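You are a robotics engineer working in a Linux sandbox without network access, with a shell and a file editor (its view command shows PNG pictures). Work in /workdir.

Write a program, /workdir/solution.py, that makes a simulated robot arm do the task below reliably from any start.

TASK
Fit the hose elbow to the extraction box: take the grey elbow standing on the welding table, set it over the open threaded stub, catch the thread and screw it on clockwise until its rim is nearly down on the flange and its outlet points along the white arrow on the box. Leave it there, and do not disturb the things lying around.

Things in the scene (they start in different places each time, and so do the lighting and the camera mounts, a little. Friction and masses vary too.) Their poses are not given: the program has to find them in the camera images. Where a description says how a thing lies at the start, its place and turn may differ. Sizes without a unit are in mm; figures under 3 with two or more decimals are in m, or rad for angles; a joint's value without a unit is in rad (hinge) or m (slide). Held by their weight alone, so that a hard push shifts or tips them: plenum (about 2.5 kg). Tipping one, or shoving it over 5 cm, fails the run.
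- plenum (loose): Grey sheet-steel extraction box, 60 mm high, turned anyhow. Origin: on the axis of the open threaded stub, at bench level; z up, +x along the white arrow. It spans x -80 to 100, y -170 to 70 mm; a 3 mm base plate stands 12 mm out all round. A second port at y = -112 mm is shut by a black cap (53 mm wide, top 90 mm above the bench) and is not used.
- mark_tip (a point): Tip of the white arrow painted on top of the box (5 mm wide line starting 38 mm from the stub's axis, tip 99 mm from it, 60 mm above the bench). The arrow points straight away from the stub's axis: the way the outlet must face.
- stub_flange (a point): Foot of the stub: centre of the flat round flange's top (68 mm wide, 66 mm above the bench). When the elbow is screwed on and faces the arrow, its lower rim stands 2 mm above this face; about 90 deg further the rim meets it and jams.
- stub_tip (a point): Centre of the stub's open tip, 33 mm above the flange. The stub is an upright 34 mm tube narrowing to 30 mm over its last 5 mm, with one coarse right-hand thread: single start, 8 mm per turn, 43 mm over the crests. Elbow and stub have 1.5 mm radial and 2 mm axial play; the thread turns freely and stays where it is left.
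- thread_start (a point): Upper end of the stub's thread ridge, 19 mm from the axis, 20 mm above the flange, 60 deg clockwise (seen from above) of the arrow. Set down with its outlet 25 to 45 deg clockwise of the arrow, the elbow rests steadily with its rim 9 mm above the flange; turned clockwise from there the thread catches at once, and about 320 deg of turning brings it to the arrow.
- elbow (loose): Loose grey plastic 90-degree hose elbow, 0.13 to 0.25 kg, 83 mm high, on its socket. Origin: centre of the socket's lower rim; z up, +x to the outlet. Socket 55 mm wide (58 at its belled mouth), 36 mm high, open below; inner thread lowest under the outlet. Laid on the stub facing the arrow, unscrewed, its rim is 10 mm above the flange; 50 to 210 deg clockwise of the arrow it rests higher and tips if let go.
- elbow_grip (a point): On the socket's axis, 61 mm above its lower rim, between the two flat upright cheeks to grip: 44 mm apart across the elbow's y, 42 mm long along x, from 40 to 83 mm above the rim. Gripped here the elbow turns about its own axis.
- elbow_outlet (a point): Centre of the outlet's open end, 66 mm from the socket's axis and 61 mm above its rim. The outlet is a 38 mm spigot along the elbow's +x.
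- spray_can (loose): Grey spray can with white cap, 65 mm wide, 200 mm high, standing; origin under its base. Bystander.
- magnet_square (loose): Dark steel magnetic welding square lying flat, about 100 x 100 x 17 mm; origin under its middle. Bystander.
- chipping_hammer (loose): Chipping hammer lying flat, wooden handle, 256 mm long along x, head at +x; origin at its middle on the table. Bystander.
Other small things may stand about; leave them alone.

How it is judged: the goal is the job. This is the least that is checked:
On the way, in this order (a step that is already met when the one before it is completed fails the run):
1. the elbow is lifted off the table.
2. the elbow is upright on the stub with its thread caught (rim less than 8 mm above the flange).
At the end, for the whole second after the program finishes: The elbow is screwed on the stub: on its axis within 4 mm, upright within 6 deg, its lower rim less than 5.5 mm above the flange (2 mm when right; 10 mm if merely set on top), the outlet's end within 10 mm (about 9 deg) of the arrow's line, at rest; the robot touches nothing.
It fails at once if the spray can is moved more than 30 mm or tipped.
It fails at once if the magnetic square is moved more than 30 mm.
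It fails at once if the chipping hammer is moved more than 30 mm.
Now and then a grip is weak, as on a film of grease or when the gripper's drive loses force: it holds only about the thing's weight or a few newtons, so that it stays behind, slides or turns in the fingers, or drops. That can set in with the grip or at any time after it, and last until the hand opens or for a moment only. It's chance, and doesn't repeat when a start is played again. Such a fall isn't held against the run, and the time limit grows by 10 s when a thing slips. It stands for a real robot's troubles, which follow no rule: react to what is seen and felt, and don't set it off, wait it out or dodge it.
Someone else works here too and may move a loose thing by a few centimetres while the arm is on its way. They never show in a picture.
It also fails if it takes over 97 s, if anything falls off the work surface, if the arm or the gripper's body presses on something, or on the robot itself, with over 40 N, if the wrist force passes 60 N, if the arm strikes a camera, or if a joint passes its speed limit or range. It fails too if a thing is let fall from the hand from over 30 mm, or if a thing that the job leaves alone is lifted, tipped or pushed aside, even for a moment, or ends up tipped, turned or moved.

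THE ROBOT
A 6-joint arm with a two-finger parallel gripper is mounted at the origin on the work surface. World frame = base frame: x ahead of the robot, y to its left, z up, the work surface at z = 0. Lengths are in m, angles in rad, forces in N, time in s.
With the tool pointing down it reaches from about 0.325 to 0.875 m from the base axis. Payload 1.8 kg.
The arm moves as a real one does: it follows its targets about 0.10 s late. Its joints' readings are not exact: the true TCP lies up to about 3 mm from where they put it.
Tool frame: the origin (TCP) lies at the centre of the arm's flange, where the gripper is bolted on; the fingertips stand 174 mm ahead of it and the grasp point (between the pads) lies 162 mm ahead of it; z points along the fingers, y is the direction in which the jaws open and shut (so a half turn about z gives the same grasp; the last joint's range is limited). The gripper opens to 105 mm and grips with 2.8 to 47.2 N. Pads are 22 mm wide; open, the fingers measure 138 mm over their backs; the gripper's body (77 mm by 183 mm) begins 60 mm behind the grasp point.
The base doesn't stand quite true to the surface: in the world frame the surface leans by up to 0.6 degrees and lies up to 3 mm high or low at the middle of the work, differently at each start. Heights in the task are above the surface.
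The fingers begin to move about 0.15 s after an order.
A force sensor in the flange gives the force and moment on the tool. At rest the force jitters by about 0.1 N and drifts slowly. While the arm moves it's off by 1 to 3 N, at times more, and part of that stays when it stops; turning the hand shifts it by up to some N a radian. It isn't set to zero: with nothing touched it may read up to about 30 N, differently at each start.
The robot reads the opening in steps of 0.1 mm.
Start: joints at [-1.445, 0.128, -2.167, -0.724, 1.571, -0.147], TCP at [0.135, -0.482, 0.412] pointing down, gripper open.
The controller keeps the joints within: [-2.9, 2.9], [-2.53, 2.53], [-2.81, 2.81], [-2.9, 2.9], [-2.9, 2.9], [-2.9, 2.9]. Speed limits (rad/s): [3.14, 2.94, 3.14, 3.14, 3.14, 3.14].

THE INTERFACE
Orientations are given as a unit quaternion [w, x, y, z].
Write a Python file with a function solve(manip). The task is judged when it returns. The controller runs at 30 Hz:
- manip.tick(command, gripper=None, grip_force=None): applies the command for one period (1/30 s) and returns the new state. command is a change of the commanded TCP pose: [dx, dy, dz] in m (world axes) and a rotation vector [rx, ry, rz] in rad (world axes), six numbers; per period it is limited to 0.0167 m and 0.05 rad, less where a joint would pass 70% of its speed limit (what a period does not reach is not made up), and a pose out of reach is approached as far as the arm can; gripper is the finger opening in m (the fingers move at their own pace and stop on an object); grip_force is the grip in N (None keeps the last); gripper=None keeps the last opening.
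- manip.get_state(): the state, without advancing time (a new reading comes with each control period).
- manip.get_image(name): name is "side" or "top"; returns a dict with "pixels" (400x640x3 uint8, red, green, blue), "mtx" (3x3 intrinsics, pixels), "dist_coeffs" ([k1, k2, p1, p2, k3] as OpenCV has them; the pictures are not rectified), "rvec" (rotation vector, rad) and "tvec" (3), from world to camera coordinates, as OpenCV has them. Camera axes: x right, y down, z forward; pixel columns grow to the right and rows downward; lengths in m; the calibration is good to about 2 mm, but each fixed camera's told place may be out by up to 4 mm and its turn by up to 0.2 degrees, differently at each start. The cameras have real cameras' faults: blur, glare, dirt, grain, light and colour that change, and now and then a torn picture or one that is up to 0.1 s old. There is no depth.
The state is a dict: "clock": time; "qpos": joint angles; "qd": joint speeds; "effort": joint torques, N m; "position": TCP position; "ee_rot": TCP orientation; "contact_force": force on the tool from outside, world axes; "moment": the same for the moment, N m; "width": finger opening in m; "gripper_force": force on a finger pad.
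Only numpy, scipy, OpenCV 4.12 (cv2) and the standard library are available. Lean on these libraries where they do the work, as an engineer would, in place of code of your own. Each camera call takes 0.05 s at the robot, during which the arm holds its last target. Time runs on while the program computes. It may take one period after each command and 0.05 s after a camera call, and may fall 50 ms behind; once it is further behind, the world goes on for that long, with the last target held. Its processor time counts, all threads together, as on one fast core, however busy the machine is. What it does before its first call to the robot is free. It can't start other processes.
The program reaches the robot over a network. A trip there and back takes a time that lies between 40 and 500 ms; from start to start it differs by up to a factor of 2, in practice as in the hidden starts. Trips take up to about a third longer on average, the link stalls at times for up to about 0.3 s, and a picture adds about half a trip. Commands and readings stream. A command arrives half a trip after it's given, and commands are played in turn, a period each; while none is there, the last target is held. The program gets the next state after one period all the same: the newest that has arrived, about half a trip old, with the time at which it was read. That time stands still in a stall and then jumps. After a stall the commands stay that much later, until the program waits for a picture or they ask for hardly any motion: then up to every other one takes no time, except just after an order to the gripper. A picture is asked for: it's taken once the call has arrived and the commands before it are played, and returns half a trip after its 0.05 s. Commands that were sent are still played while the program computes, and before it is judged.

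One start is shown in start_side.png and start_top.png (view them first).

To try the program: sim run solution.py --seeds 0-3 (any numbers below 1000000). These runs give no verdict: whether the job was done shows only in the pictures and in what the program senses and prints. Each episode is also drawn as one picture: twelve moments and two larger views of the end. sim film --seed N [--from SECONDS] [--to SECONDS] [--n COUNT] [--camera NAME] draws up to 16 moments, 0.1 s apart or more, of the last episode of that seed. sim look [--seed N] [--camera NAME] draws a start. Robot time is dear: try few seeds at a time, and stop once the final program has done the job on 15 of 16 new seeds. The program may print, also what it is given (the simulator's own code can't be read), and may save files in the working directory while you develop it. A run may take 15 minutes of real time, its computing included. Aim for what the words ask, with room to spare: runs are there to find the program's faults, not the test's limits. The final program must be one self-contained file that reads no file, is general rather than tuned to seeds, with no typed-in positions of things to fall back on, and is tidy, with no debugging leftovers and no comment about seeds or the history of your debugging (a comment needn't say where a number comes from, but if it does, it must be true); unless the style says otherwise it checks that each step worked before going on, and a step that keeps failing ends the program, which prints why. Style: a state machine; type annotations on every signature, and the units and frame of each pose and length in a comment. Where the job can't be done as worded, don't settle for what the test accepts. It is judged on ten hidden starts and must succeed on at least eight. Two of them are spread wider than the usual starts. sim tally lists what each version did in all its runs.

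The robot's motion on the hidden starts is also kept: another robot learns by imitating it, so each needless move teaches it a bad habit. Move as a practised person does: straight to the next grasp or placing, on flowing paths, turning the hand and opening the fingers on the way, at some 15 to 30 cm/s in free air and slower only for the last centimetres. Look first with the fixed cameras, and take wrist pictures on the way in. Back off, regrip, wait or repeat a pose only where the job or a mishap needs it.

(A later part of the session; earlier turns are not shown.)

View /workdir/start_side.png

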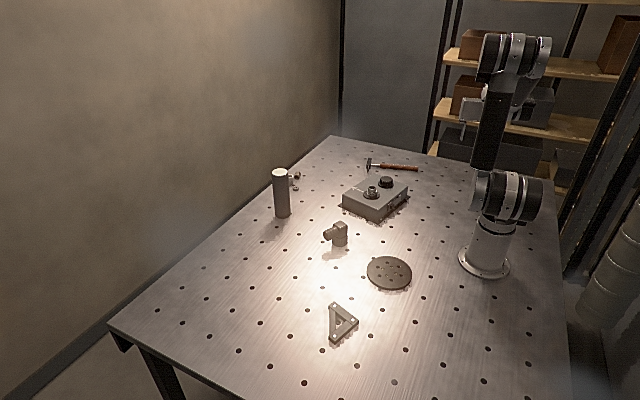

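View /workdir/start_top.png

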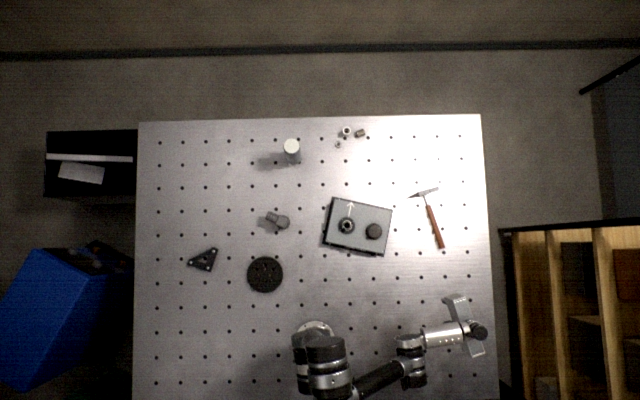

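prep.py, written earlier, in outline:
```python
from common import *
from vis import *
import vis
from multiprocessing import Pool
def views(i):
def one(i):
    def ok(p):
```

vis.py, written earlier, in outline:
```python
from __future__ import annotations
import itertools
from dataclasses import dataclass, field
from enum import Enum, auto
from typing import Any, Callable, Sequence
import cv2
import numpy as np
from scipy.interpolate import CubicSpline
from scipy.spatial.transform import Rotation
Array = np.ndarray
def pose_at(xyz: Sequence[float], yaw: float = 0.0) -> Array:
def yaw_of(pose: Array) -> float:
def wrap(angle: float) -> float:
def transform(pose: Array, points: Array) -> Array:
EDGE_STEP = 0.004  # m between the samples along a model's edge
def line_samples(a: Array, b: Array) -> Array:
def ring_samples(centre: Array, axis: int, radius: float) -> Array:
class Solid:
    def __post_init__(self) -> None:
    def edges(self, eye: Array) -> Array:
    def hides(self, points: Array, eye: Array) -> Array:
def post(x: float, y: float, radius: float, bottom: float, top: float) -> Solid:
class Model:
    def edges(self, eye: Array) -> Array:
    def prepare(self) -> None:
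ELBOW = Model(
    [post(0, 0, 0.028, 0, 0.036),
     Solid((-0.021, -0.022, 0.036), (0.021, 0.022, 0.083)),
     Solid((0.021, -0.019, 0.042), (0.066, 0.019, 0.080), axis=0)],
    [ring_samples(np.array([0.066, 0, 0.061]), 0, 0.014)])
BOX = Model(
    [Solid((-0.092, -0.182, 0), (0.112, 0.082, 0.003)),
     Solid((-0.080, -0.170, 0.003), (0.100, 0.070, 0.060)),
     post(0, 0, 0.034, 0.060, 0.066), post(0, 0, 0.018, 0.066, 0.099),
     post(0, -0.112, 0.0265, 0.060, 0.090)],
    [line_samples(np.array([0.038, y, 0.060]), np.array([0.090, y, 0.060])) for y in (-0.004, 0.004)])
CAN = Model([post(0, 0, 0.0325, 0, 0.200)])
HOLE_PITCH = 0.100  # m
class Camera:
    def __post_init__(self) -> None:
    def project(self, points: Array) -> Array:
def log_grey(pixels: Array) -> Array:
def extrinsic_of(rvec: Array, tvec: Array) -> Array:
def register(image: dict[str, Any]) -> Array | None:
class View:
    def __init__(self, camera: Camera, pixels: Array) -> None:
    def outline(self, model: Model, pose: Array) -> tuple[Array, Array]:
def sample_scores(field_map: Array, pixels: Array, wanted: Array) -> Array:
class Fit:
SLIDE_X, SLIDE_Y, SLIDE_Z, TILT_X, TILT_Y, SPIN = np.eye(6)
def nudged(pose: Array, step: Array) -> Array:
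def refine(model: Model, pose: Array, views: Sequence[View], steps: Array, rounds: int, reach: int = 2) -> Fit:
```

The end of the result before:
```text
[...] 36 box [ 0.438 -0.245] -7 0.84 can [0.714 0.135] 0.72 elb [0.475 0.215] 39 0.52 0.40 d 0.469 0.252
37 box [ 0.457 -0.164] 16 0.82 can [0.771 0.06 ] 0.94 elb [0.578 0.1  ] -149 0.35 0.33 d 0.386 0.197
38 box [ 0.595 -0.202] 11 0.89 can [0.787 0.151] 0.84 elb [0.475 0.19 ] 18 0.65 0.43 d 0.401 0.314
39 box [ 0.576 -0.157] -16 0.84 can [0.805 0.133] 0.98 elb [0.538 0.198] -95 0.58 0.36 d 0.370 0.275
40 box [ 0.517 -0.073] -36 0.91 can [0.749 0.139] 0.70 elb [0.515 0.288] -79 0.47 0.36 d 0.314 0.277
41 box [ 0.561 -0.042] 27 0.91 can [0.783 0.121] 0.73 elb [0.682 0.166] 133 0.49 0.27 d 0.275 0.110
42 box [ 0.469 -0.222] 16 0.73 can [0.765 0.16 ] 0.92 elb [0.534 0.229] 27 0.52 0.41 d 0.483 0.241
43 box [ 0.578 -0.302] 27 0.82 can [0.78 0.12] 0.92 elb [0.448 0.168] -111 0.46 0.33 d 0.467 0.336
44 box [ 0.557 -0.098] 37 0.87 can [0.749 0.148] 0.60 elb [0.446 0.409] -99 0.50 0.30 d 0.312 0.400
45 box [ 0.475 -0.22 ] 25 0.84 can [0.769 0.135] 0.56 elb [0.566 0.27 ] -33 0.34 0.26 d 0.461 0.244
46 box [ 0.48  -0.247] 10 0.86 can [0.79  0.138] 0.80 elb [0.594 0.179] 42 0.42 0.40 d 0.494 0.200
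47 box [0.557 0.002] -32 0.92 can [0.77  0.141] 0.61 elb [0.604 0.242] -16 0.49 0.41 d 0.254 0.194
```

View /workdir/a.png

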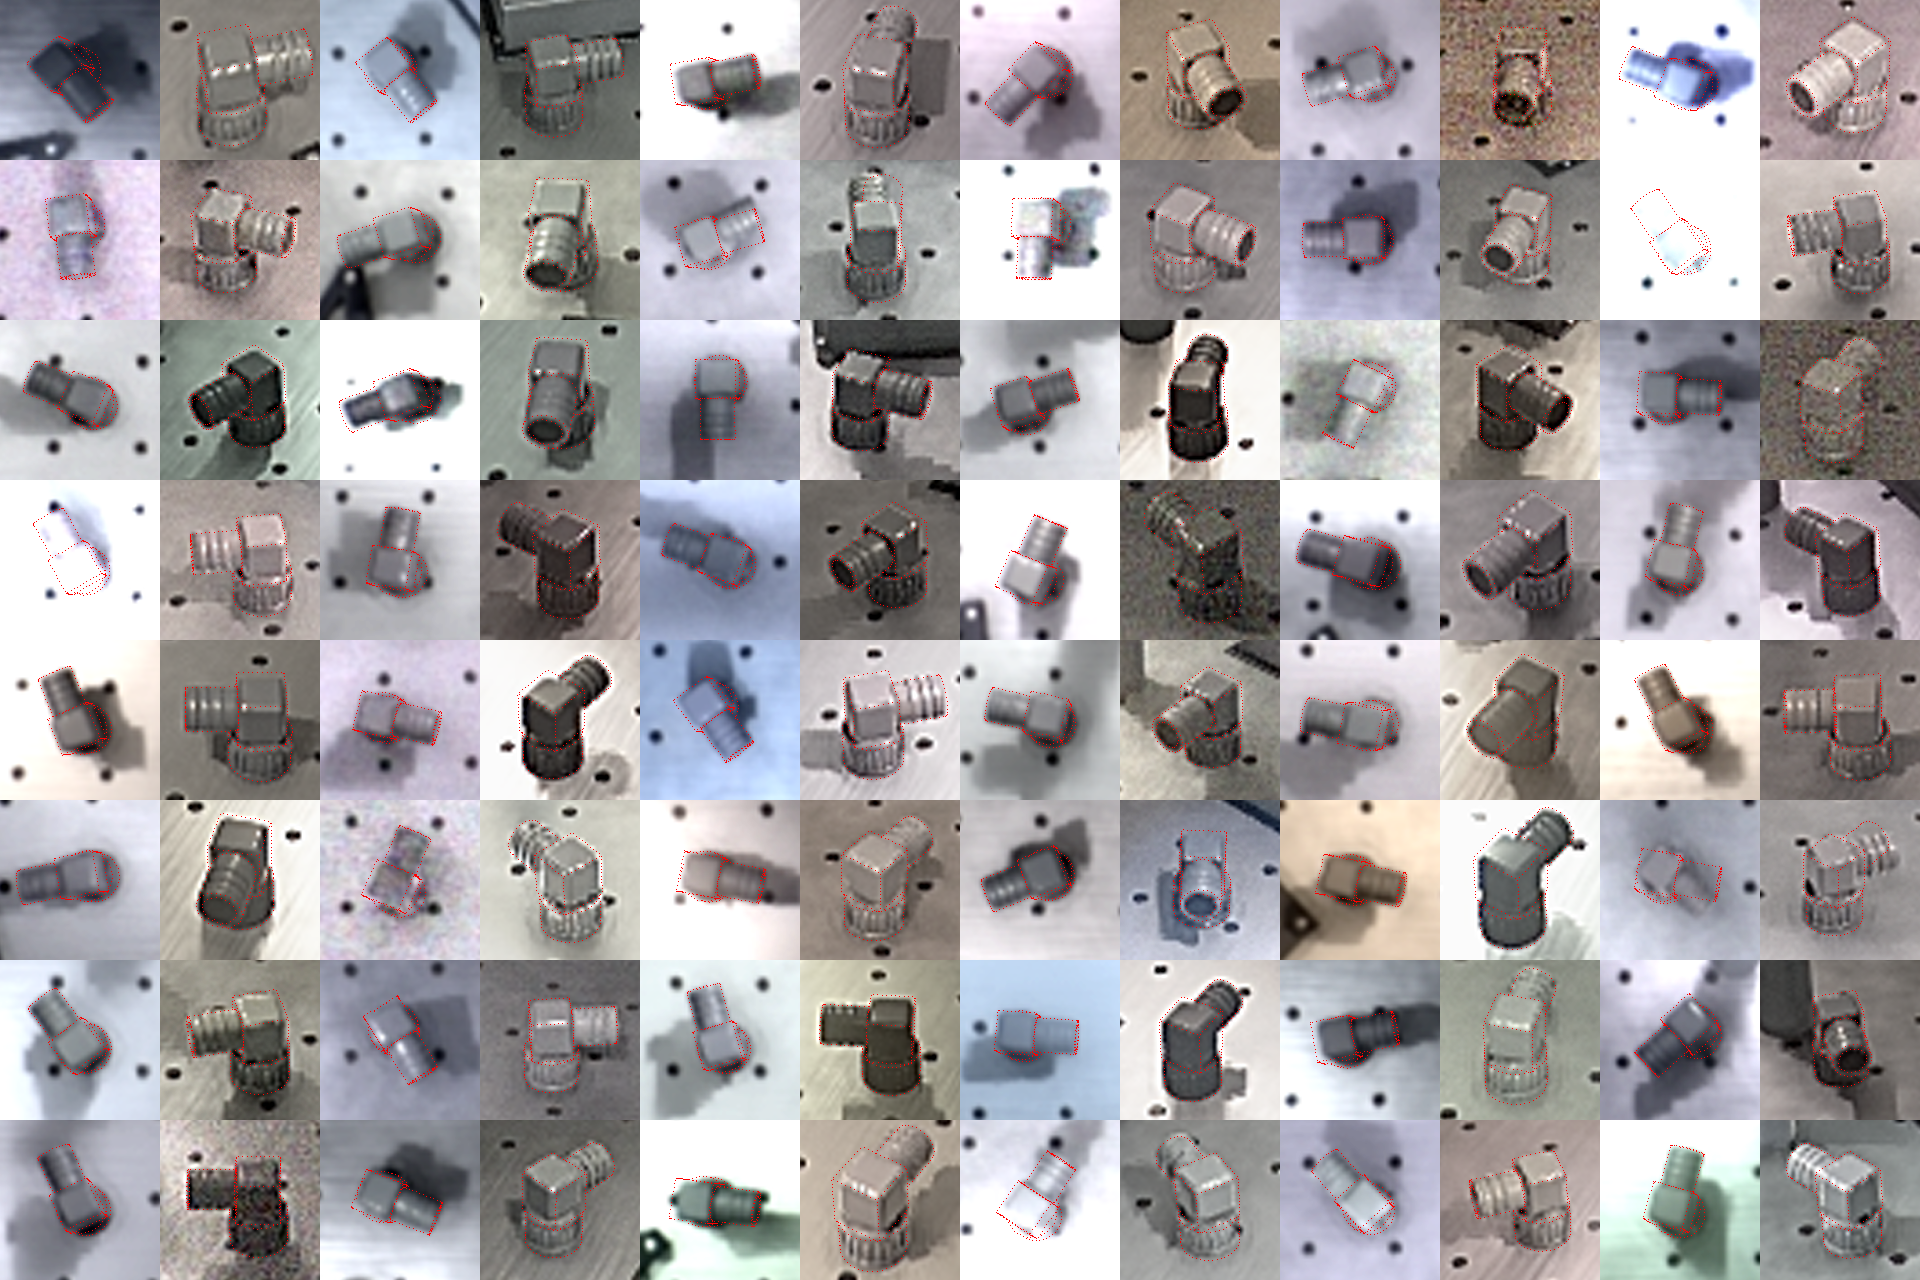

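```bash
cd /workdir; cat > tune.py <<'E'
from prep import *
R=pickle.load(open('fits.pkl','rb')); D=[views(i)[0] for i in range(48)]
np.set_printoptions(precision=2,suppress=True,linewidth=220)
def resp(rows,k):
    out=[]
    for V,r in zip(D,R):
        v=V[k]; pose=r[2].pose; eye=(v.camera.place-pose[:3,3])@pose[:3,:3]; eye/=np.linalg.norm(eye)
        hid=np.any([s.hides(rows[:,:3],eye) for s in ELBOW.solids],0)
        if (~hid).sum()<2: continue
        class M: edges=staticmethod(lambda e:rows[~hid])
        p,w=v.outline(M,pose); out.append(sample_scores(v.field,v.camera.project(p)[None],w)[0])
    return np.mean(out)
for k in (0,1):
    print('cam',k)
    xs=np.arange(18,72,2); print(xs); print(np.array([resp(ring_samples(np.array([x/1e3,0,.061]),0,.0192),k) for x in xs]))
    zs=np.arange(0,46,2); print(zs); print(np.array([resp(ring_samples(np.array([0,0,z/1e3]),2,.0282),k) for z in zs]))
    print('ribs',resp(np.vstack([line_samples(np.array([.0282*np.cos(a),.0282*np.sin(a),.008]),np.array([.0282*np.cos(a),.0282*np.sin(a),.028])) for a in np.arange(20)*np.pi/10]),k))
    print('hole',np.array([resp(ring_samples(np.array([.066,0,.061]),0,r/1e3),k) for r in range(8,23)]))
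def mk(p):
    p={k:v/1e3 for k,v in p.items()}
    return Model([post(0,0,p['r'],p['z0'],p['z1']),Solid((-p['bx0'],-p['by'],p['z1']),(p['bx1'],p['by'],p['bz'])),Solid((p['bx1'],-p['sr'],p['sz']-p['sr']),(p['sx'],p['sr'],p['sz']+p['sr']),axis=0)],[ring_samples(np.array([p['sx'],0,p['sz']]),0,.014)])
P=dict(r=28,z0=0,z1=36,bx0=21,bx1=21,by=22,bz=83,sr=19,sz=61,sx=66)
def sc(m,k):
    o=[]
    for V,r in zip(D,R):
        p,w=V[k].outline(m,r[2].pose); o.append(sample_scores(V[k].field,V[k].camera.project(p)[None],w)[0])
    return np.mean(o)
for n in P:
    ms=[mk({**P,n:P[n]+d}) for d in range(-4,5)]
    print(n,np.array([sc(m,0) for m in ms])*100,np.array([sc(m,1) for m in ms])*100)
E
OMP_NUM_THREADS=1 python3 tune.py
```

```text
cam 0
[18 20 22 24 26 28 30 32 34 36 38 40 42 44 46 48 50 52 54 56 58 60 62 64 66 68 70]
[  nan   nan -0.02 -0.2  -0.32 -0.4  -0.44 -0.44 -0.42 -0.41 -0.43 -0.46 -0.48 -0.49 -0.49 -0.49 -0.48 -0.47 -0.44 -0.37 -0.23 -0.04  0.17  0.35  0.53  0.48  0.4 ]
[ 0  2  4  6  8 10 12 14 16 18 20 22 24 26 28 30 32 34 36 38 40 42 44]
[0.72 0.71 0.7  0.69 0.68 0.66 0.65 0.63 0.62 0.61 0.59 0.57 0.55 0.54 0.52 0.51 0.51 0.51 0.5  0.49 0.48 0.47 0.46]
ribs 0.30619755
hole [0.5  0.54 0.55 0.55 0.55 0.61 0.63 0.61 0.59 0.61 0.6  0.54 0.48 0.43 0.38]
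cam 1
[18 20 22 24 26 28 30 32 34 36 38 40 42 44 46 48 50 52 54 56 58 60 62 64 66 68 70]
[  nan   nan  0.2   0.1   0.06  0.01  0.01  0.01 -0.    0.02  0.   -0.04 -0.05 -0.06 -0.04 -0.02 -0.04 -0.03 -0.01  0.03  0.1   0.16  0.31  0.51  0.7   0.61  0.44]
[ 0  2  4  6  8 10 12 14 16 18 20 22 24 26 28 30 32 34 36 38 40 42 44]
[0.82 0.74 0.6  0.46 0.35 0.29 0.26 0.23 0.2  0.19 0.2  0.2  0.2  0.19 0.19 0.2  0.24 0.31 0.37 0.37 0.31 0.24 0.21]
ribs 0.2808252
hole [0.45 0.52 0.6  0.7  0.81 0.9  0.97 0.98 0.93 0.89 0.84 0.71 0.63 0.52 0.42]
r [39.29 40.4  42.16 44.12 45.77 47.21 47.88 48.54 48.3 ] [44.09 46.25 48.6  50.72 51.62 51.26 49.79 47.4  44.37]
z0 [46.02 45.97 45.91 45.84 45.77 45.69 45.63 45.54 45.45] [51.02 51.49 51.83 51.77 51.62 51.21 50.39 49.62 48.72]
z1 [45.79 45.83 45.84 45.78 45.77 45.72 45.77 45.69 45.64] [50.2  50.67 51.02 51.38 51.62 51.64 51.94 51.77 51.56]
bx0 [47.4  47.34 47.14 46.53 45.77 45.05 44.21 43.48 43.01] [52.41 52.56 52.55 52.22 51.62 50.66 49.64 48.58 47.49]
bx1 [48.15 47.86 47.45 46.79 45.77 44.96 44.05 43.13 41.86] [51.79 51.79 51.8  51.81 51.62 51.13 50.5  49.81 48.89]
by [46.74 46.59 46.77 46.48 45.77 44.09 42.92 41.99 40.46] [52.19 52.61 52.9  52.55 51.62 49.85 48.13 46.62 45.  ]
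bz [45.45 45.52 45.58 45.62 45.77 45.81 45.87 45.85 45.72] [51.74 52.33 52.64 52.19 51.62 50.69 49.63 48.54 47.34]
sr [42.38 43.87 45.01 45.63 45.77 45.03 43.8  42.2  40.28] [48.5  50.   51.34 51.92 51.62 50.28 48.39 45.58 43.18]
sz [46.32 46.24 46.12 45.93 45.77 45.42 45.12 44.89 44.63] [48.04 49.57 50.72 51.44 51.62 51.23 50.52 49.05 47.35]
sx [41.09 42.58 44.23 45.18 45.77 46.25 45.96 45.28 44.29] [46.74 48.39 50.05 51.16 51.62 51.43 50.45 48.92 47.04]
numpy/_core/fromnumeric.py:3860: RuntimeWarning: Mean of empty slice.
  return _methods._mean(a, axis=axis, dtype=dtype,
numpy/_core/_methods.py:144: RuntimeWarning: invalid value encountered in scalar divide
  ret = ret.dtype.type(ret / rcount)
```

```bash
cd /workdir; cat > tune2.py <<'E'
from prep import *
import sys
R=pickle.load(open('fits.pkl','rb')); D=[views(i) for i in range(48)]
def mk(b=2,ribs=0,barbs=0,r=28.5,z1=37,hole=14.5):
    b/=1e3; r/=1e3; z1/=1e3
    marks=[ring_samples(np.array([.066,0,.061]),0,hole/1e3)]
    if ribs: marks+=[line_samples(np.array([r*np.cos(a),r*np.sin(a),.008]),np.array([r*np.cos(a),r*np.sin(a),.028])) for a in np.arange(ribs)*2*np.pi/ribs]
    if barbs: marks+=[ring_samples(np.array([x,0,.061]),0,.0185) for x in np.linspace(.036,.056,barbs)]
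    return Model([post(0,0,r,0,z1),Solid((-.021+b,-.022+b,z1),(.021-b,.022-b,.083-b)),Solid((.021-b,-.0185,.0425),(.066,.0185,.0795),axis=0)],marks)
def fld(cam,pix,sig=.7,mix=.5,ns=2.,gr=3,fl=2e-5,off=20,pw=1):
    g=np.log(cv2.cvtColor(pix.astype(np.float32),cv2.COLOR_RGB2GRAY)+off)*(80+off)/100
    g=cv2.remap(g,*cam.maps,cv2.INTER_CUBIC,borderMode=cv2.BORDER_REPLICATE)
    if sig: g=cv2.GaussianBlur(g,(0,0),sig)
    gx,gy=cv2.Scharr(g,-1,1,0)/32,cv2.Scharr(g,-1,0,1)/32; p=gx*gx+gy*gy
    s=mix*p+(1-mix)*cv2.GaussianBlur(p,(0,0),ns)+gr*float(np.median(p[100::3,150:500:3]))+fl
    return cv2.merge([(gx*gx-gy*gy)/s,2*gx*gy/s])
def ev(a):
    mp,fp=a; m=mk(**mp); E=[];MG=[];SM=[];J=[]
    for i,((V,ims),r) in enumerate(zip(D,R)):
        for v,im in zip(V,ims): v.field=fld(v.camera,im['pixels'],**fp)
        j=refine(m,r[2].pose,V,st,4); t=refine(m,j.pose,V[:1],st,4); s=refine(m,j.pose,V[1:],st,4)
        far=lambda f:np.linalg.norm(f.pose[:2,3]-j.pose[:2,3])>.01 or abs(wrap(yaw_of(f.pose)-yaw_of(j.pose)))>.3
        o=[refine(m,f.pose,V,st,1) for f in r[3][:25]]
        MG.append(max(f.score for f in o if far(f))/j.score)
        F=search(m,V[1:],j.pose[:2,3]-.06,j.pose[:2,3]+.06,np.arange(24)*np.pi/12); SM.append(max([f.score for f in F if far(f)]+[0])/s.score)
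        if t.score>.2: E.append([*((t.pose-s.pose)[:2,3]*1e3),np.degrees(wrap(yaw_of(t.pose)-yaw_of(s.pose)))])
        J.append(j.score)
    E=np.array(E)
    return '%-70s bias %s sd %s glob %.2f %.2f side %.2f %.2f min %.2f'%(str(a),E.mean(0).round(1),E.std(0).round(1),np.mean(MG),np.max(MG),np.mean(SM),np.max(SM),min(J))
if __name__=='__main__':
    C=eval(sys.argv[1])
    for l in Pool(4).map(ev,C,1): print(l)
E
OMP_NUM_THREADS=1 python3 tune2.py "[(dict(b=0),{}),({},{}),(dict(b=3),{}),(dict(ribs=8),{}),(dict(ribs=16),{}),(dict(barbs=2),{}),(dict(r=29.5),{}),(dict(r=27.5),{})]+[(dict(ribs=8),f) for f in (dict(sig=0),dict(sig=1.),dict(mix=0),dict(mix=1),dict(ns=4),dict(gr=1),dict(gr=8),dict(fl=2e-4),dict(fl=1e-3),dict(off=100),dict(mix=.2,ns=1.2),dict(mix=.8,ns=4))]"
```

```text
({'b': 0}, {})                                                         bias [-1.3 -3.4  0.5] sd [2.4 3.2 5. ] glob 0.70 0.96 side 0.81 1.31 min 0.34
({}, {})                                                               bias [-0.9 -2.4  0.8] sd [2.2 2.5 4.7] glob 0.68 1.08 side 0.77 1.29 min 0.32
({'b': 3}, {})                                                         bias [-0.6 -1.8  0.9] sd [2.1 2.5 3.5] glob 0.68 1.11 side 0.77 1.35 min 0.31
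({'ribs': 8}, {})                                                      bias [-0.8 -2.4  1.2] sd [2.1 2.6 4.5] glob 0.69 1.06 side 0.78 1.27 min 0.32
({'ribs': 16}, {})                                                     bias [-0.8 -2.4  1.2] sd [2.1 2.6 4.8] glob 0.70 1.04 side 0.79 1.22 min 0.31
({'barbs': 2}, {})                                                     bias [-0.9 -2.2  0.6] sd [2.3 2.7 4.3] glob 0.72 1.03 side 0.79 1.41 min 0.27
({'r': 29.5}, {})                                                      bias [-0.6 -1.8  0.3] sd [2.2 2.4 3.8] glob 0.68 1.11 side 0.76 1.33 min 0.32
({'r': 27.5}, {})                                                      bias [-0.8 -2.9  0.5] sd [2.4 2.8 4.7] glob 0.68 1.09 side 0.76 1.36 min 0.31
({'ribs': 8}, {'sig': 0})                                              bias [-0.6 -1.9  0.3] sd [1.9 2.2 3.6] glob 0.67 1.12 side 0.76 1.32 min 0.29
({'ribs': 8}, {'sig': 1.0})                                            bias [-0.9 -2.8  1. ] sd [2.4 2.9 5. ] glob 0.71 1.01 side 0.81 1.30 min 0.32
({'ribs': 8}, {'mix': 0})                                              bias [-0.5 -2.4  0.4] sd [1.9 2.5 3.8] glob 0.68 1.01 side 0.77 1.21 min 0.45
({'ribs': 8}, {'mix': 1})                                              bias [-1.  -2.2  1. ] sd [2.6 3.2 5.1] glob 0.72 1.11 side 0.82 1.28 min 0.27
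({'ribs': 8}, {'ns': 4})                                               bias [-0.7 -2.4  1. ] sd [2.1 2.6 4.4] glob 0.70 1.10 side 0.78 1.34 min 0.32
({'ribs': 8}, {'gr': 1})                                               bias [-0.7 -2.5  1.2] sd [2.1 2.6 4.7] glob 0.69 1.06 side 0.78 1.26 min 0.33
({'ribs': 8}, {'gr': 8})                                               bias [-0.8 -2.4  1.2] sd [2.1 2.6 4.6] glob 0.69 1.06 side 0.78 1.28 min 0.29
({'ribs': 8}, {'fl': 0.0002})                                          bias [-0.8 -2.4  1.1] sd [2.1 2.5 4.4] glob 0.69 1.06 side 0.78 1.28 min 0.30
({'ribs': 8}, {'fl': 0.001})                                           bias [-0.8 -2.4  1.2] sd [2.1 2.5 4.4] glob 0.69 1.06 side 0.77 1.30 min 0.27
({'ribs': 8}, {'off': 100})                                            bias [-0.8 -2.3  0.8] sd [2.  2.5 4.6] glob 0.69 1.07 side 0.77 1.27 min 0.32
({'ribs': 8}, {'mix': 0.2, 'ns': 1.2})                                 bias [-0.9 -2.2  0.6] sd [2.1 2.4 4.1] glob 0.68 1.06 side 0.77 1.24 min 0.34
({'ribs': 8}, {'mix': 0.8, 'ns': 4})                                   bias [-0.9 -2.4  0.9] sd [2.4 2.8 4.7] glob 0.70 1.11 side 0.79 1.32 min 0.28
```

```bash
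cd /workdir; cat > shade.py <<'E'
from prep import *
import sys,time
def cast(s,o,d):
    off=o-s.centre; d=np.where(np.abs(d)<1e-7,1e-7,d)
    t0,t1=(-s.half-off)/d,(s.half-off)/d
    near,far=np.minimum(t0,t1),np.maximum(t0,t1)
    if s.axis is not None:
        i,j=(s.axis+1)%3,(s.axis+2)%3; r=s.half[i]
        a=d[:,i]**2+d[:,j]**2; b=(off[i]*d[:,i]+off[j]*d[:,j])/a; disc=b*b-(off[i]**2+off[j]**2-r*r)/a
        root=np.sign(disc)*np.sqrt(np.abs(disc)); near[:,i]=near[:,j]=-b-root; far[:,i]=far[:,j]=-b+root
    t=np.maximum(np.maximum(near[:,0],near[:,1]),near[:,2]); hit=t<np.minimum(np.minimum(far[:,0],far[:,1]),far[:,2])
    return np.where(hit,t,np.inf)
def normal(s,p,rad):
    q=p-s.centre
    if s.axis is None: n=np.sign(q)*np.maximum(np.abs(q)-(s.half-rad),0)
    else:
        e=np.eye(3)[s.axis]; rq=q*(1-e); rn=np.linalg.norm(rq,axis=1,keepdims=True)+1e-9
        n=rq/rn*np.maximum(rn-(s.half[(s.axis+1)%3]-.0005),0)+e*np.sign(q)*np.maximum(np.abs(q)-(s.half-.0005),0)
    return n/(np.linalg.norm(n,axis=1,keepdims=True)+1e-12)
def mk(b=.5,r=28.5,z1=37,sr=18.5):
    b/=1e3; r/=1e3; z1/=1e3; sr/=1e3
    return [post(0,0,r,0,z1),Solid((-.021+b,-.022+b,z1),(.021-b,.022-b,.083-b)),Solid((.02,-sr,.061-sr),(.066,sr,.061+sr),axis=0),Solid((.06,-.0145,.0465),(.0662,.0145,.0755),axis=0)]
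class Sh:
    def __init__(s,cam,pix,psf,s1=.6,s2=2.,off=60,rad=4,quad=1,dil=2,parts=1,ridge=.01,sat=0,**kw):
        s.__dict__.update(locals()); s.sol=mk(**kw)
        g=np.log(cv2.cvtColor(pix.astype(np.float32),cv2.COLOR_RGB2GRAY)+off)
        g=cv2.resize(cv2.remap(g,*cam.maps,cv2.INTER_CUBIC,borderMode=cv2.BORDER_REPLICATE),None,fx=2,fy=2,interpolation=cv2.INTER_CUBIC)
        s.g=cv2.GaussianBlur(g,(0,0),2*s1)-cv2.GaussianBlur(g,(0,0),2*s2)
        s.noise=float(np.median(s.g[200::5,300:1000:5]**2))+1e-6
        if sat:
            s.g=s.g/(cv2.GaussianBlur(s.g**2,(0,0),2*sat)+4*s.noise)**.25; s.noise=float(np.median(s.g[200::5,300:1000:5]**2))+1e-6
    def scores(s,pose,shifts):
        cam=s.cam; c=np.array(list(itertools.product((-.03,.067),(-.03,.03),(0,.083))))
        px=cam.project(transform(pose,c))*2+.5; lo=np.floor(px.min(0)).astype(int)-6; hi=np.ceil(px.max(0)).astype(int)+6
        u,v=np.meshgrid(np.arange(lo[0],hi[0]),np.arange(lo[1],hi[1])); inv=np.linalg.inv(cam.extrinsic@pose)
        d=np.c_[(u.ravel()-.5)/2,(v.ravel()-.5)/2,np.ones(u.size)]@(inv[:3,:3]@np.linalg.inv(cam.matrix)).T; o=inv[:3,3]
        T=np.array([cast(x,o,d) for x in s.sol]); t=T.min(0); w=np.where(np.isfinite(t),T.argmin(0),-1)
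        n=np.zeros((u.size,3))
        for k,x in enumerate(s.sol[:3]): m=w==k; n[m]=normal(x,o+t[m,None]*d[m],s.rad/1e3)
        B=[w>=0,w==3,*n.T]
        if s.quad: B+=[n[:,0]**2,n[:,1]**2,n[:,0]*n[:,1]]
        if s.quad>1: B+=[n[:,0]*n[:,2],n[:,1]*n[:,2]]
        if s.parts: B+=[w==0,w==2]
        B=np.array(B,np.float32).T.reshape(*u.shape,-1).copy()
        mask=cv2.dilate(B[:,:,0].copy(),cv2.getStructuringElement(cv2.MORPH_ELLIPSE,(4*s.dil+1,)*2))>0
        B=cv2.GaussianBlur(B,(0,0),2*np.hypot(s.s1,s.psf),borderType=cv2.BORDER_CONSTANT)-cv2.GaussianBlur(B,(0,0),2*np.hypot(s.s2,s.psf),borderType=cv2.BORDER_CONSTANT)
        mask[::2]=0; mask[:,::2]=0
        B=B[mask]; G=B.T@B; Q=B@np.linalg.inv(np.linalg.cholesky(G+s.ridge*G[0,0]*np.eye(len(G)))).T
        c=pose[:3,3]+[0,0,.045]; sh=(cam.project(c+shifts)-cam.project(c))*2
        I=cv2.remap(s.g,(u[mask]+sh[:,:1]).astype(np.float32),(v[mask]+sh[:,1:]).astype(np.float32),cv2.INTER_LINEAR)
        return ((I@Q)**2).sum(1)/((I*I).sum(1)+4*s.noise*I.shape[1])
def ref(S,pose,rounds=3,step=.002,dy=.1):
    g=np.array([(x,y,0) for x in range(-3,4) for y in range(-3,4)])
    for r in range(rounds):
        P=[nudged(pose,SPIN*a) for a in (-dy,0,dy)]
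        sc=np.array([np.mean([s.scores(p,g*step) for s in S],0) for p in P]); k,i=np.unravel_index(sc.argmax(),sc.shape)
        pose=nudged(P[k],np.r_[g[i]*step,0,0,0]); step/=2; dy/=2
    return Fit(pose,sc.max())
R=pickle.load(open('fits.pkl','rb')); D=[views(i) for i in range(48)]
def ev(a):
    a=dict(a); name=str(a); pt,ps=a.pop('pt',.8),a.pop('ps',.3); E=[];MG=[];J=[];SM=[];CG=[]
    for i,((V,ims),r) in enumerate(zip(D,R)):
        S=[Sh(v.camera,im['pixels'],p,**a) for v,im,p in zip(V,ims,(pt,ps))]
        j=ref(S,r[2].pose); t=ref(S[:1],j.pose); s=ref(S[1:],j.pose)
        far=lambda f:np.linalg.norm(f.pose[:2,3]-j.pose[:2,3])>.012 or abs(wrap(yaw_of(f.pose)-yaw_of(j.pose)))>.4
        o=[(ref(S,f.pose,1),f) for f in [f for f in r[3] if far(f)][:6]]
        MG.append(max([f.score for f,_ in o if far(f)]+[0])/j.score); CG.append(max([f.score*e.score for f,e in o if far(f)]+[0])/j.score/r[2].score)
        if t.score>.15: E.append([*((t.pose-s.pose)[:2,3]*1e3),np.degrees(wrap(yaw_of(t.pose)-yaw_of(s.pose)))])
        J.append([j.score,t.score,s.score])
    E=np.array(E)
    return '%-30s bias %s sd %s glob %.2f %.2f comb %.2f %.2f score %s %s'%(name,E.mean(0).round(1),E.std(0).round(1),np.mean(MG),np.max(MG),np.mean(CG),np.max(CG),np.mean(J,0).round(3),np.min(J,0).round(2))
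if __name__=='__main__':
    for l in Pool(4).map(ev,eval(sys.argv[1]),1): print(l)
E
time OMP_NUM_THREADS=1 python3 shade.py "[{},dict(s2=1.3),dict(s2=3.5),dict(quad=0),dict(quad=2),dict(parts=0),dict(dil=1),dict(dil=3),dict(sat=2),dict(b=0),dict(b=1.5),dict(pt=1.2),dict(pt=.5),dict(ps=0),dict(r=27.5),dict(r=29.5),dict(rad=2),dict(rad=7),dict(off=20),dict(off=300)]"
```

```text
{}                             bias [ 0.5 -2.3  0.3] sd [2.  2.9 3.6] glob 0.71 1.52 comb 0.48 1.44 score [0.497 0.589 0.45 ] [0.15 0.2  0.17]
{'s2': 1.3}                    bias [ 0.2 -1.7  0.7] sd [1.9 2.6 3.7] glob 0.70 1.85 comb 0.47 1.65 score [0.443 0.545 0.382] [0.1  0.12 0.12]
{'s2': 3.5}                    bias [ 0.8 -3.   1.1] sd [2.8 3.4 4.2] glob 0.76 1.42 comb 0.51 1.35 score [0.556 0.624 0.53 ] [0.21 0.36 0.26]
{'quad': 0}                    bias [ 0.3 -2.   0.1] sd [2.3 2.5 4. ] glob 0.70 1.58 comb 0.47 1.50 score [0.47  0.558 0.425] [0.12 0.28 0.15]
{'quad': 2}                    bias [ 0.7 -2.3  0.2] sd [2.6 3.  3.3] glob 0.72 1.92 comb 0.49 1.82 score [0.509 0.599 0.462] [0.14 0.21 0.19]
{'parts': 0}                   bias [ 0.7 -2.   0.5] sd [3.2 2.8 4.1] glob 0.64 1.53 comb 0.43 1.39 score [0.45  0.524 0.427] [0.12 0.18 0.16]
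{'dil': 1}                     bias [ 0.7 -2.2  0.1] sd [2.  2.8 3. ] glob 0.73 1.48 comb 0.48 1.40 score [0.536 0.657 0.46 ] [0.17 0.39 0.18]
{'dil': 3}                     bias [ 0.5 -2.5  0.1] sd [2.6 3.2 4. ] glob 0.72 1.64 comb 0.48 1.56 score [0.458 0.539 0.423] [0.14 0.28 0.15]
{'sat': 2}                     bias [ 0.3 -2.5  0.6] sd [1.8 3.3 3.6] glob 0.69 1.62 comb 0.47 1.54 score [0.458 0.55  0.408] [0.14 0.19 0.17]
{'b': 0}                       bias [ 0.7 -2.1  0.1] sd [2.7 2.6 3.7] glob 0.73 1.65 comb 0.49 1.57 score [0.486 0.586 0.434] [0.14 0.29 0.15]
{'b': 1.5}                     bias [ 0.4 -1.9  0.5] sd [2.  2.5 3.4] glob 0.70 1.38 comb 0.47 1.31 score [0.513 0.591 0.473] [0.17 0.29 0.19]
{'pt': 1.2}                    bias [ 0.3 -2.3 -0.1] sd [2.2 3.  3.6] glob 0.73 1.46 comb 0.49 1.39 score [0.492 0.58  0.45 ] [0.17 0.23 0.17]
{'pt': 0.5}                    bias [ 0.5 -2.2  0.2] sd [2.2 2.6 3.6] glob 0.71 1.73 comb 0.48 1.64 score [0.486 0.564 0.449] [0.13 0.16 0.18]
{'ps': 0}                      bias [ 0.4 -2.2  0.2] sd [2.  2.9 3.7] glob 0.71 1.53 comb 0.48 1.45 score [0.496 0.589 0.447] [0.15 0.2  0.16]
{'r': 27.5}                    bias [ 0.5 -2.9  0.5] sd [2.6 2.3 3.7] glob 0.72 1.57 comb 0.48 1.49 score [0.495 0.596 0.448] [0.15 0.29 0.18]
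{'r': 29.5}                    bias [ 0.2 -1.9 -0.4] sd [2.6 3.3 3.4] glob 0.71 1.61 comb 0.48 1.53 score [0.487 0.574 0.442] [0.15 0.3  0.17]
{'rad': 2}                     bias [ 0.6 -2.3  0.9] sd [2.5 2.7 4. ] glob 0.72 1.53 comb 0.48 1.45 score [0.484 0.577 0.44 ] [0.15 0.24 0.18]
{'rad': 7}                     bias [ 0.5 -2.1  0.4] sd [2.3 2.7 3.3] glob 0.72 1.86 comb 0.49 1.77 score [0.503 0.592 0.454] [0.13 0.24 0.17]
{'off': 20}                    bias [ 0.6 -2.   0.2] sd [2.1 3.  3.4] glob 0.73 1.52 comb 0.48 1.44 score [0.489 0.585 0.438] [0.16 0.21 0.17]
{'off': 300}                   bias [ 0.4 -2.4  0.3] sd [2.3 2.8 3.8] glob 0.71 1.82 comb 0.48 1.72 score [0.497 0.589 0.455] [0.13 0.17 0.19]

real	0m42.248s
user	2m32.875s
sys	0m5.041s
```

```bash
cd /workdir; cat > t3.py <<'E'
from tune2 import *
def one(i):
    m=mk(b=2,r=29,ribs=10); V,ims=D[i]; r=R[i]
    for v,im in zip(V,ims): v.field=fld(v.camera,im['pixels'],sig=.5,mix=.1,off=40)
    b,c=r[:2]
    j=refine(m,r[2].pose,V,st,4)
    def ok(p):
        q=transform(np.linalg.inv(b.pose),p[:3,3]); return not(-.11<q[0]<.13 and -.2<q[1]<.1) and np.linalg.norm(p[:2,3]-c.pose[:2,3])>.06
    far=lambda f:np.linalg.norm(f.pose[:2,3]-j.pose[:2,3])>.01 or abs(wrap(yaw_of(f.pose)-yaw_of(j.pose)))>.3
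    F=[f for f in search(m,V,[.2,-.6],[.88,.6],np.arange(24)*np.pi/12,keep=40) if ok(f.pose)]
    o=[f for f in F if far(f)][0]; s=refine(m,j.pose,V[1:],st,4)
    F=search(m,V[1:],j.pose[:2,3]-.06,j.pose[:2,3]+.06,np.arange(24)*np.pi/12); o2=[f for f in F if far(f)][0]
    C=lambda k,f:crop(V[k],ims[k]['pixels'],m,f.pose,24,S=200)
    dd=lambda f:(((f.pose-j.pose)[:2,3]*1e3).round(),round(np.degrees(wrap(yaw_of(f.pose)-yaw_of(j.pose)))))
    return (o.score/j.score,i,dd(o),np.hstack([C(0,j),C(1,j),C(0,o),C(1,o)])),(o2.score/s.score,i,dd(o2),np.hstack([C(1,s),C(1,o2)]))
X=Pool(4).map(one,range(48))
A=sorted([x[0] for x in X],key=lambda x:-x[0])[:7];B=sorted([x[1] for x in X],key=lambda x:-x[0])[:7]
for a,b in zip(A,B): print(a[:3],b[:3])
cv2.imwrite('a.png',np.vstack([np.hstack([a[3],b[3]]) for a,b in zip(A,B)]))
E
OMP_NUM_THREADS=1 python3 t3.py
```

View /workdir/a.png

```text
(1.1894085305528606, 35, (array([ 1., -0.]), -26)) (1.2781605103152722, 35, (array([0., 0.]), -36))
(0.8978382321036841, 18, (array([-2., -1.]), 172)) (0.9410990926798481, 2, (array([0., 2.]), -93))
(0.8950618207783804, 46, (array([-0.,  0.]), -88)) (0.8986732438054655, 40, (array([0., 1.]), 93))
(0.8555747699317305, 8, (array([-1.,  0.]), -168)) (0.8939030546453598, 0, (array([-2.,  5.]), 92))
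(0.8096720460238956, 40, (array([ 1., -0.]), -174)) (0.8929530263639097, 21, (array([-1.,  1.]), -103))
(0.7867471217578799, 37, (array([   2., -107.]), -10)) (0.8887930410474227, 18, (array([-2.,  2.]), 172))
(0.7788934260226771, 47, (array([0., 1.]), -92)) (0.8862650571724721, 8, (array([2., 0.]), -168))
```

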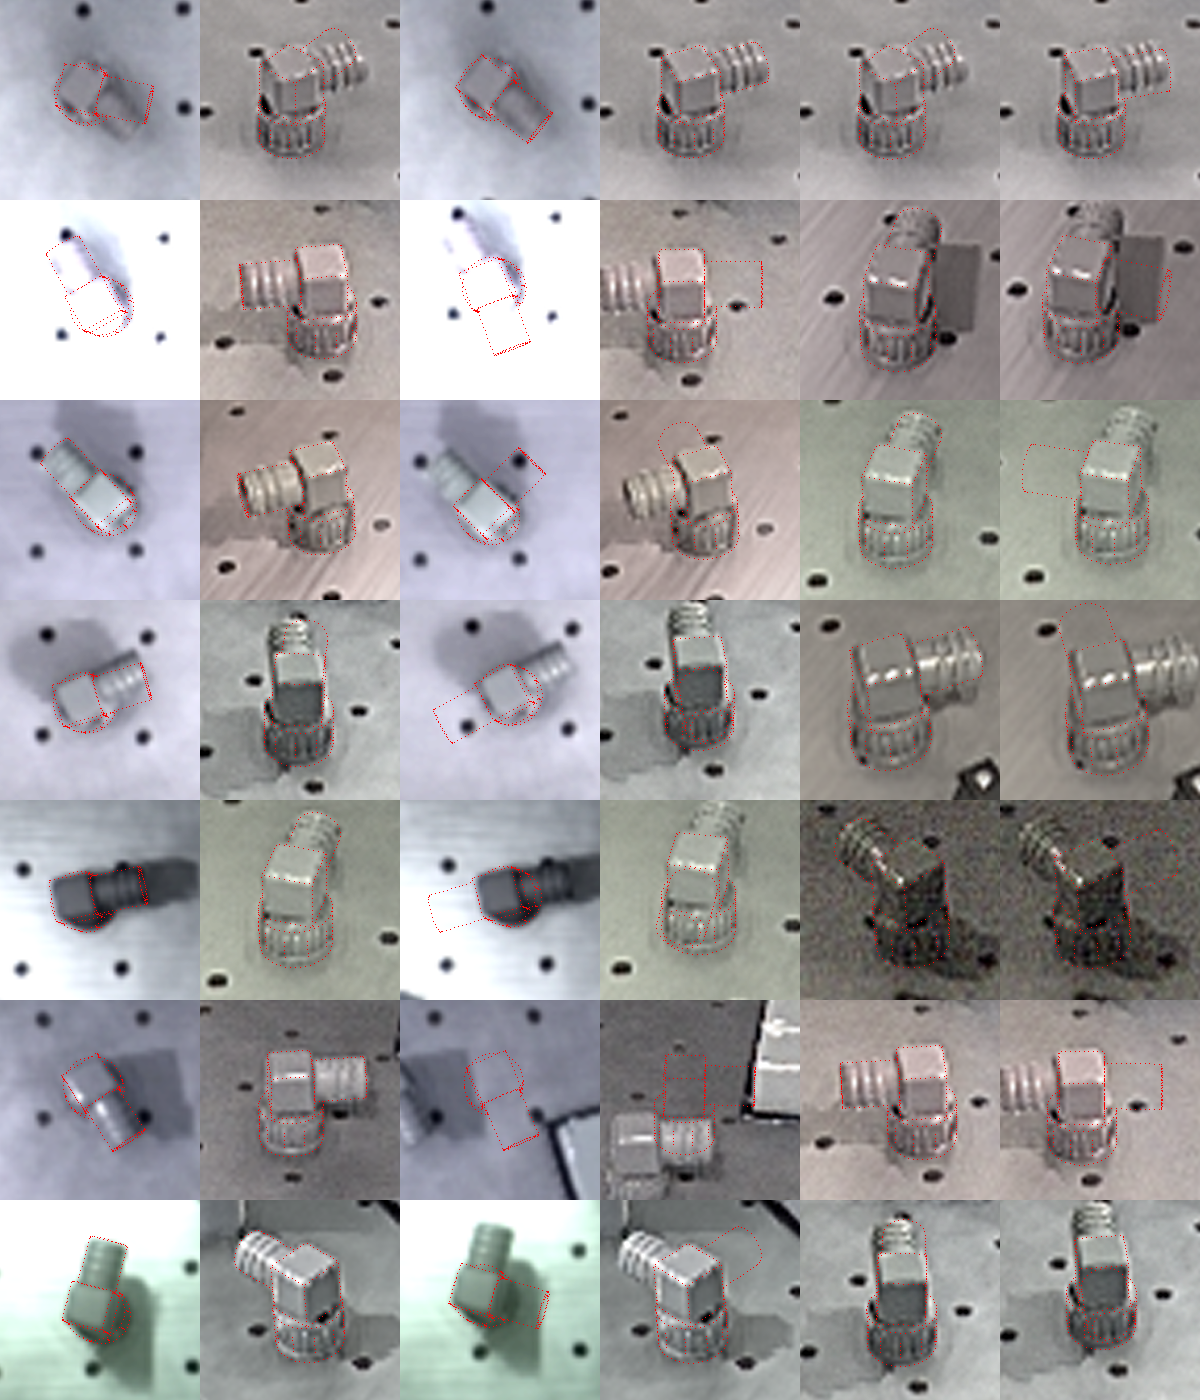

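```bash
cd /workdir; cat > t4.py <<'E'
from tune2 import *
import vis
R[35][2].pose=nudged(R[35][2].pose,SPIN*-.5)
_o=View.outline
def ev2(a):
    lam=a.get('lam',0); m=mk(b=2,r=29,ribs=a.get('ribs',10))
    if a.get('barbs'):
        for x in np.linspace(.034,.058,a['barbs']):
            r=ring_samples(np.array([x,0,.061]),0,.0185); m.marks.append(r[r[:,2]>.061+a.get('up',0)])
    def outline(s,mm,p):
        pts,w=_o(s,mm,p); return pts,np.c_[w,lam*np.hypot(*w.T)].astype(np.float32)
    View.outline=outline
    MG=[];SM=[];E=[]
    for (V,ims),r in zip(D,R):
        for v,im in zip(V,ims):
            f=fld(v.camera,im['pixels'],sig=.5,mix=.1,off=40,gr=a.get('gr',3),fl=a.get('fl',2e-5)); e=np.hypot(f[...,0],f[...,1]); v.field=np.dstack([f,cv2.GaussianBlur(e,(0,0),1.5)-.4])
        b,c=r[:2]; j=refine(m,r[2].pose,V,st,4)
        def ok(p):
            q=transform(np.linalg.inv(b.pose),p[:3,3]); return not(-.11<q[0]<.13 and -.2<q[1]<.1) and np.linalg.norm(p[:2,3]-c.pose[:2,3])>.06
        far=lambda f:np.linalg.norm(f.pose[:2,3]-j.pose[:2,3])>.01 or abs(wrap(yaw_of(f.pose)-yaw_of(j.pose)))>.3
        MG.append(max([f.score for f in search(m,V,[.2,-.6],[.88,.6],np.arange(24)*np.pi/12,keep=30) if ok(f.pose) and far(f)]+[0])/j.score)
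        s=refine(m,j.pose,V[1:],st,4); t=refine(m,j.pose,V[:1],st,4)
        SM.append(max([f.score for f in search(m,V[1:],j.pose[:2,3]-.06,j.pose[:2,3]+.06,np.arange(24)*np.pi/12) if far(f)]+[0])/s.score)
        if t.score>.2: E.append([*((t.pose-s.pose)[:2,3]*1e3),np.degrees(wrap(yaw_of(t.pose)-yaw_of(s.pose)))])
    return '%-45s %s %s glob %s side %s'%(a,np.mean(E,0).round(1),np.std(E,0).round(1),np.percentile(MG,[50,90,100]).round(2),np.percentile(SM,[50,90,100]).round(2))
for l in Pool(4).map(ev2,[{},dict(lam=.5),dict(lam=1),dict(barbs=3),dict(barbs=3,up=.01),dict(barbs=3,lam=.5),dict(barbs=2,lam=1),dict(ribs=0),dict(ribs=0,lam=.5,gr=8),dict(lam=.5,gr=8,fl=2e-4),dict(lam=1,gr=8,fl=2e-4),dict(lam=2,gr=8,fl=2e-4)],1): print(l)
E
OMP_NUM_THREADS=1 python3 t4.py
```

```text
{}                                            [-0.7 -1.8  0.3] [1.9 2.  3.6] glob [0.66 0.78 0.9 ] side [0.75 0.89 0.99]
{'lam': 0.5}                                  [-0.6 -2.1  0.6] [1.9 2.  3.8] glob [0.69 0.81 0.89] side [0.76 0.89 0.97]
{'lam': 1}                                    [-0.6 -2.1  0.6] [1.8 2.  3.8] glob [0.72 0.83 0.92] side [0.78 0.9  0.99]
{'barbs': 3}                                  [-0.6 -1.9  0.1] [1.9 2.1 3.2] glob [0.71 0.88 0.93] side [0.73 0.89 0.96]
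{'barbs': 3, 'up': 0.01}                      [-0.8 -2.1 -0.2] [2.  2.1 3.9] glob [0.7  0.86 0.93] side [0.74 0.9  0.96]
{'barbs': 3, 'lam': 0.5}                      [-0.5 -2.   0.3] [1.8 2.1 3.5] glob [0.72 0.86 0.9 ] side [0.74 0.89 0.94]
{'barbs': 2, 'lam': 1}                        [-0.5 -2.   0.2] [1.8 2.  3.3] glob [0.71 0.84 0.89] side [0.76 0.91 0.93]
{'ribs': 0}                                   [-0.7 -2.   0.3] [2.  2.1 3.6] glob [0.65 0.77 0.86] side [0.73 0.88 0.99]
{'ribs': 0, 'lam': 0.5, 'gr': 8}              [-0.6 -2.1  0.5] [1.9 2.  3.6] glob [0.68 0.8  0.85] side [0.74 0.88 0.98]
{'lam': 0.5, 'gr': 8, 'fl': 0.0002}           [-0.6 -2.1  0.6] [1.9 2.  3.8] glob [0.68 0.81 0.89] side [0.76 0.88 0.98]
{'lam': 1, 'gr': 8, 'fl': 0.0002}             [-0.6 -2.2  0.4] [1.8 2.  3.6] glob [0.71 0.84 1.05] side [0.78 0.89 0.95]
{'lam': 2, 'gr': 8, 'fl': 0.0002}             [-0.5 -2.1  0.6] [1.8 2.  3.7] glob [0.75 0.87 1.29] side [0.78 0.93 0.95]
```

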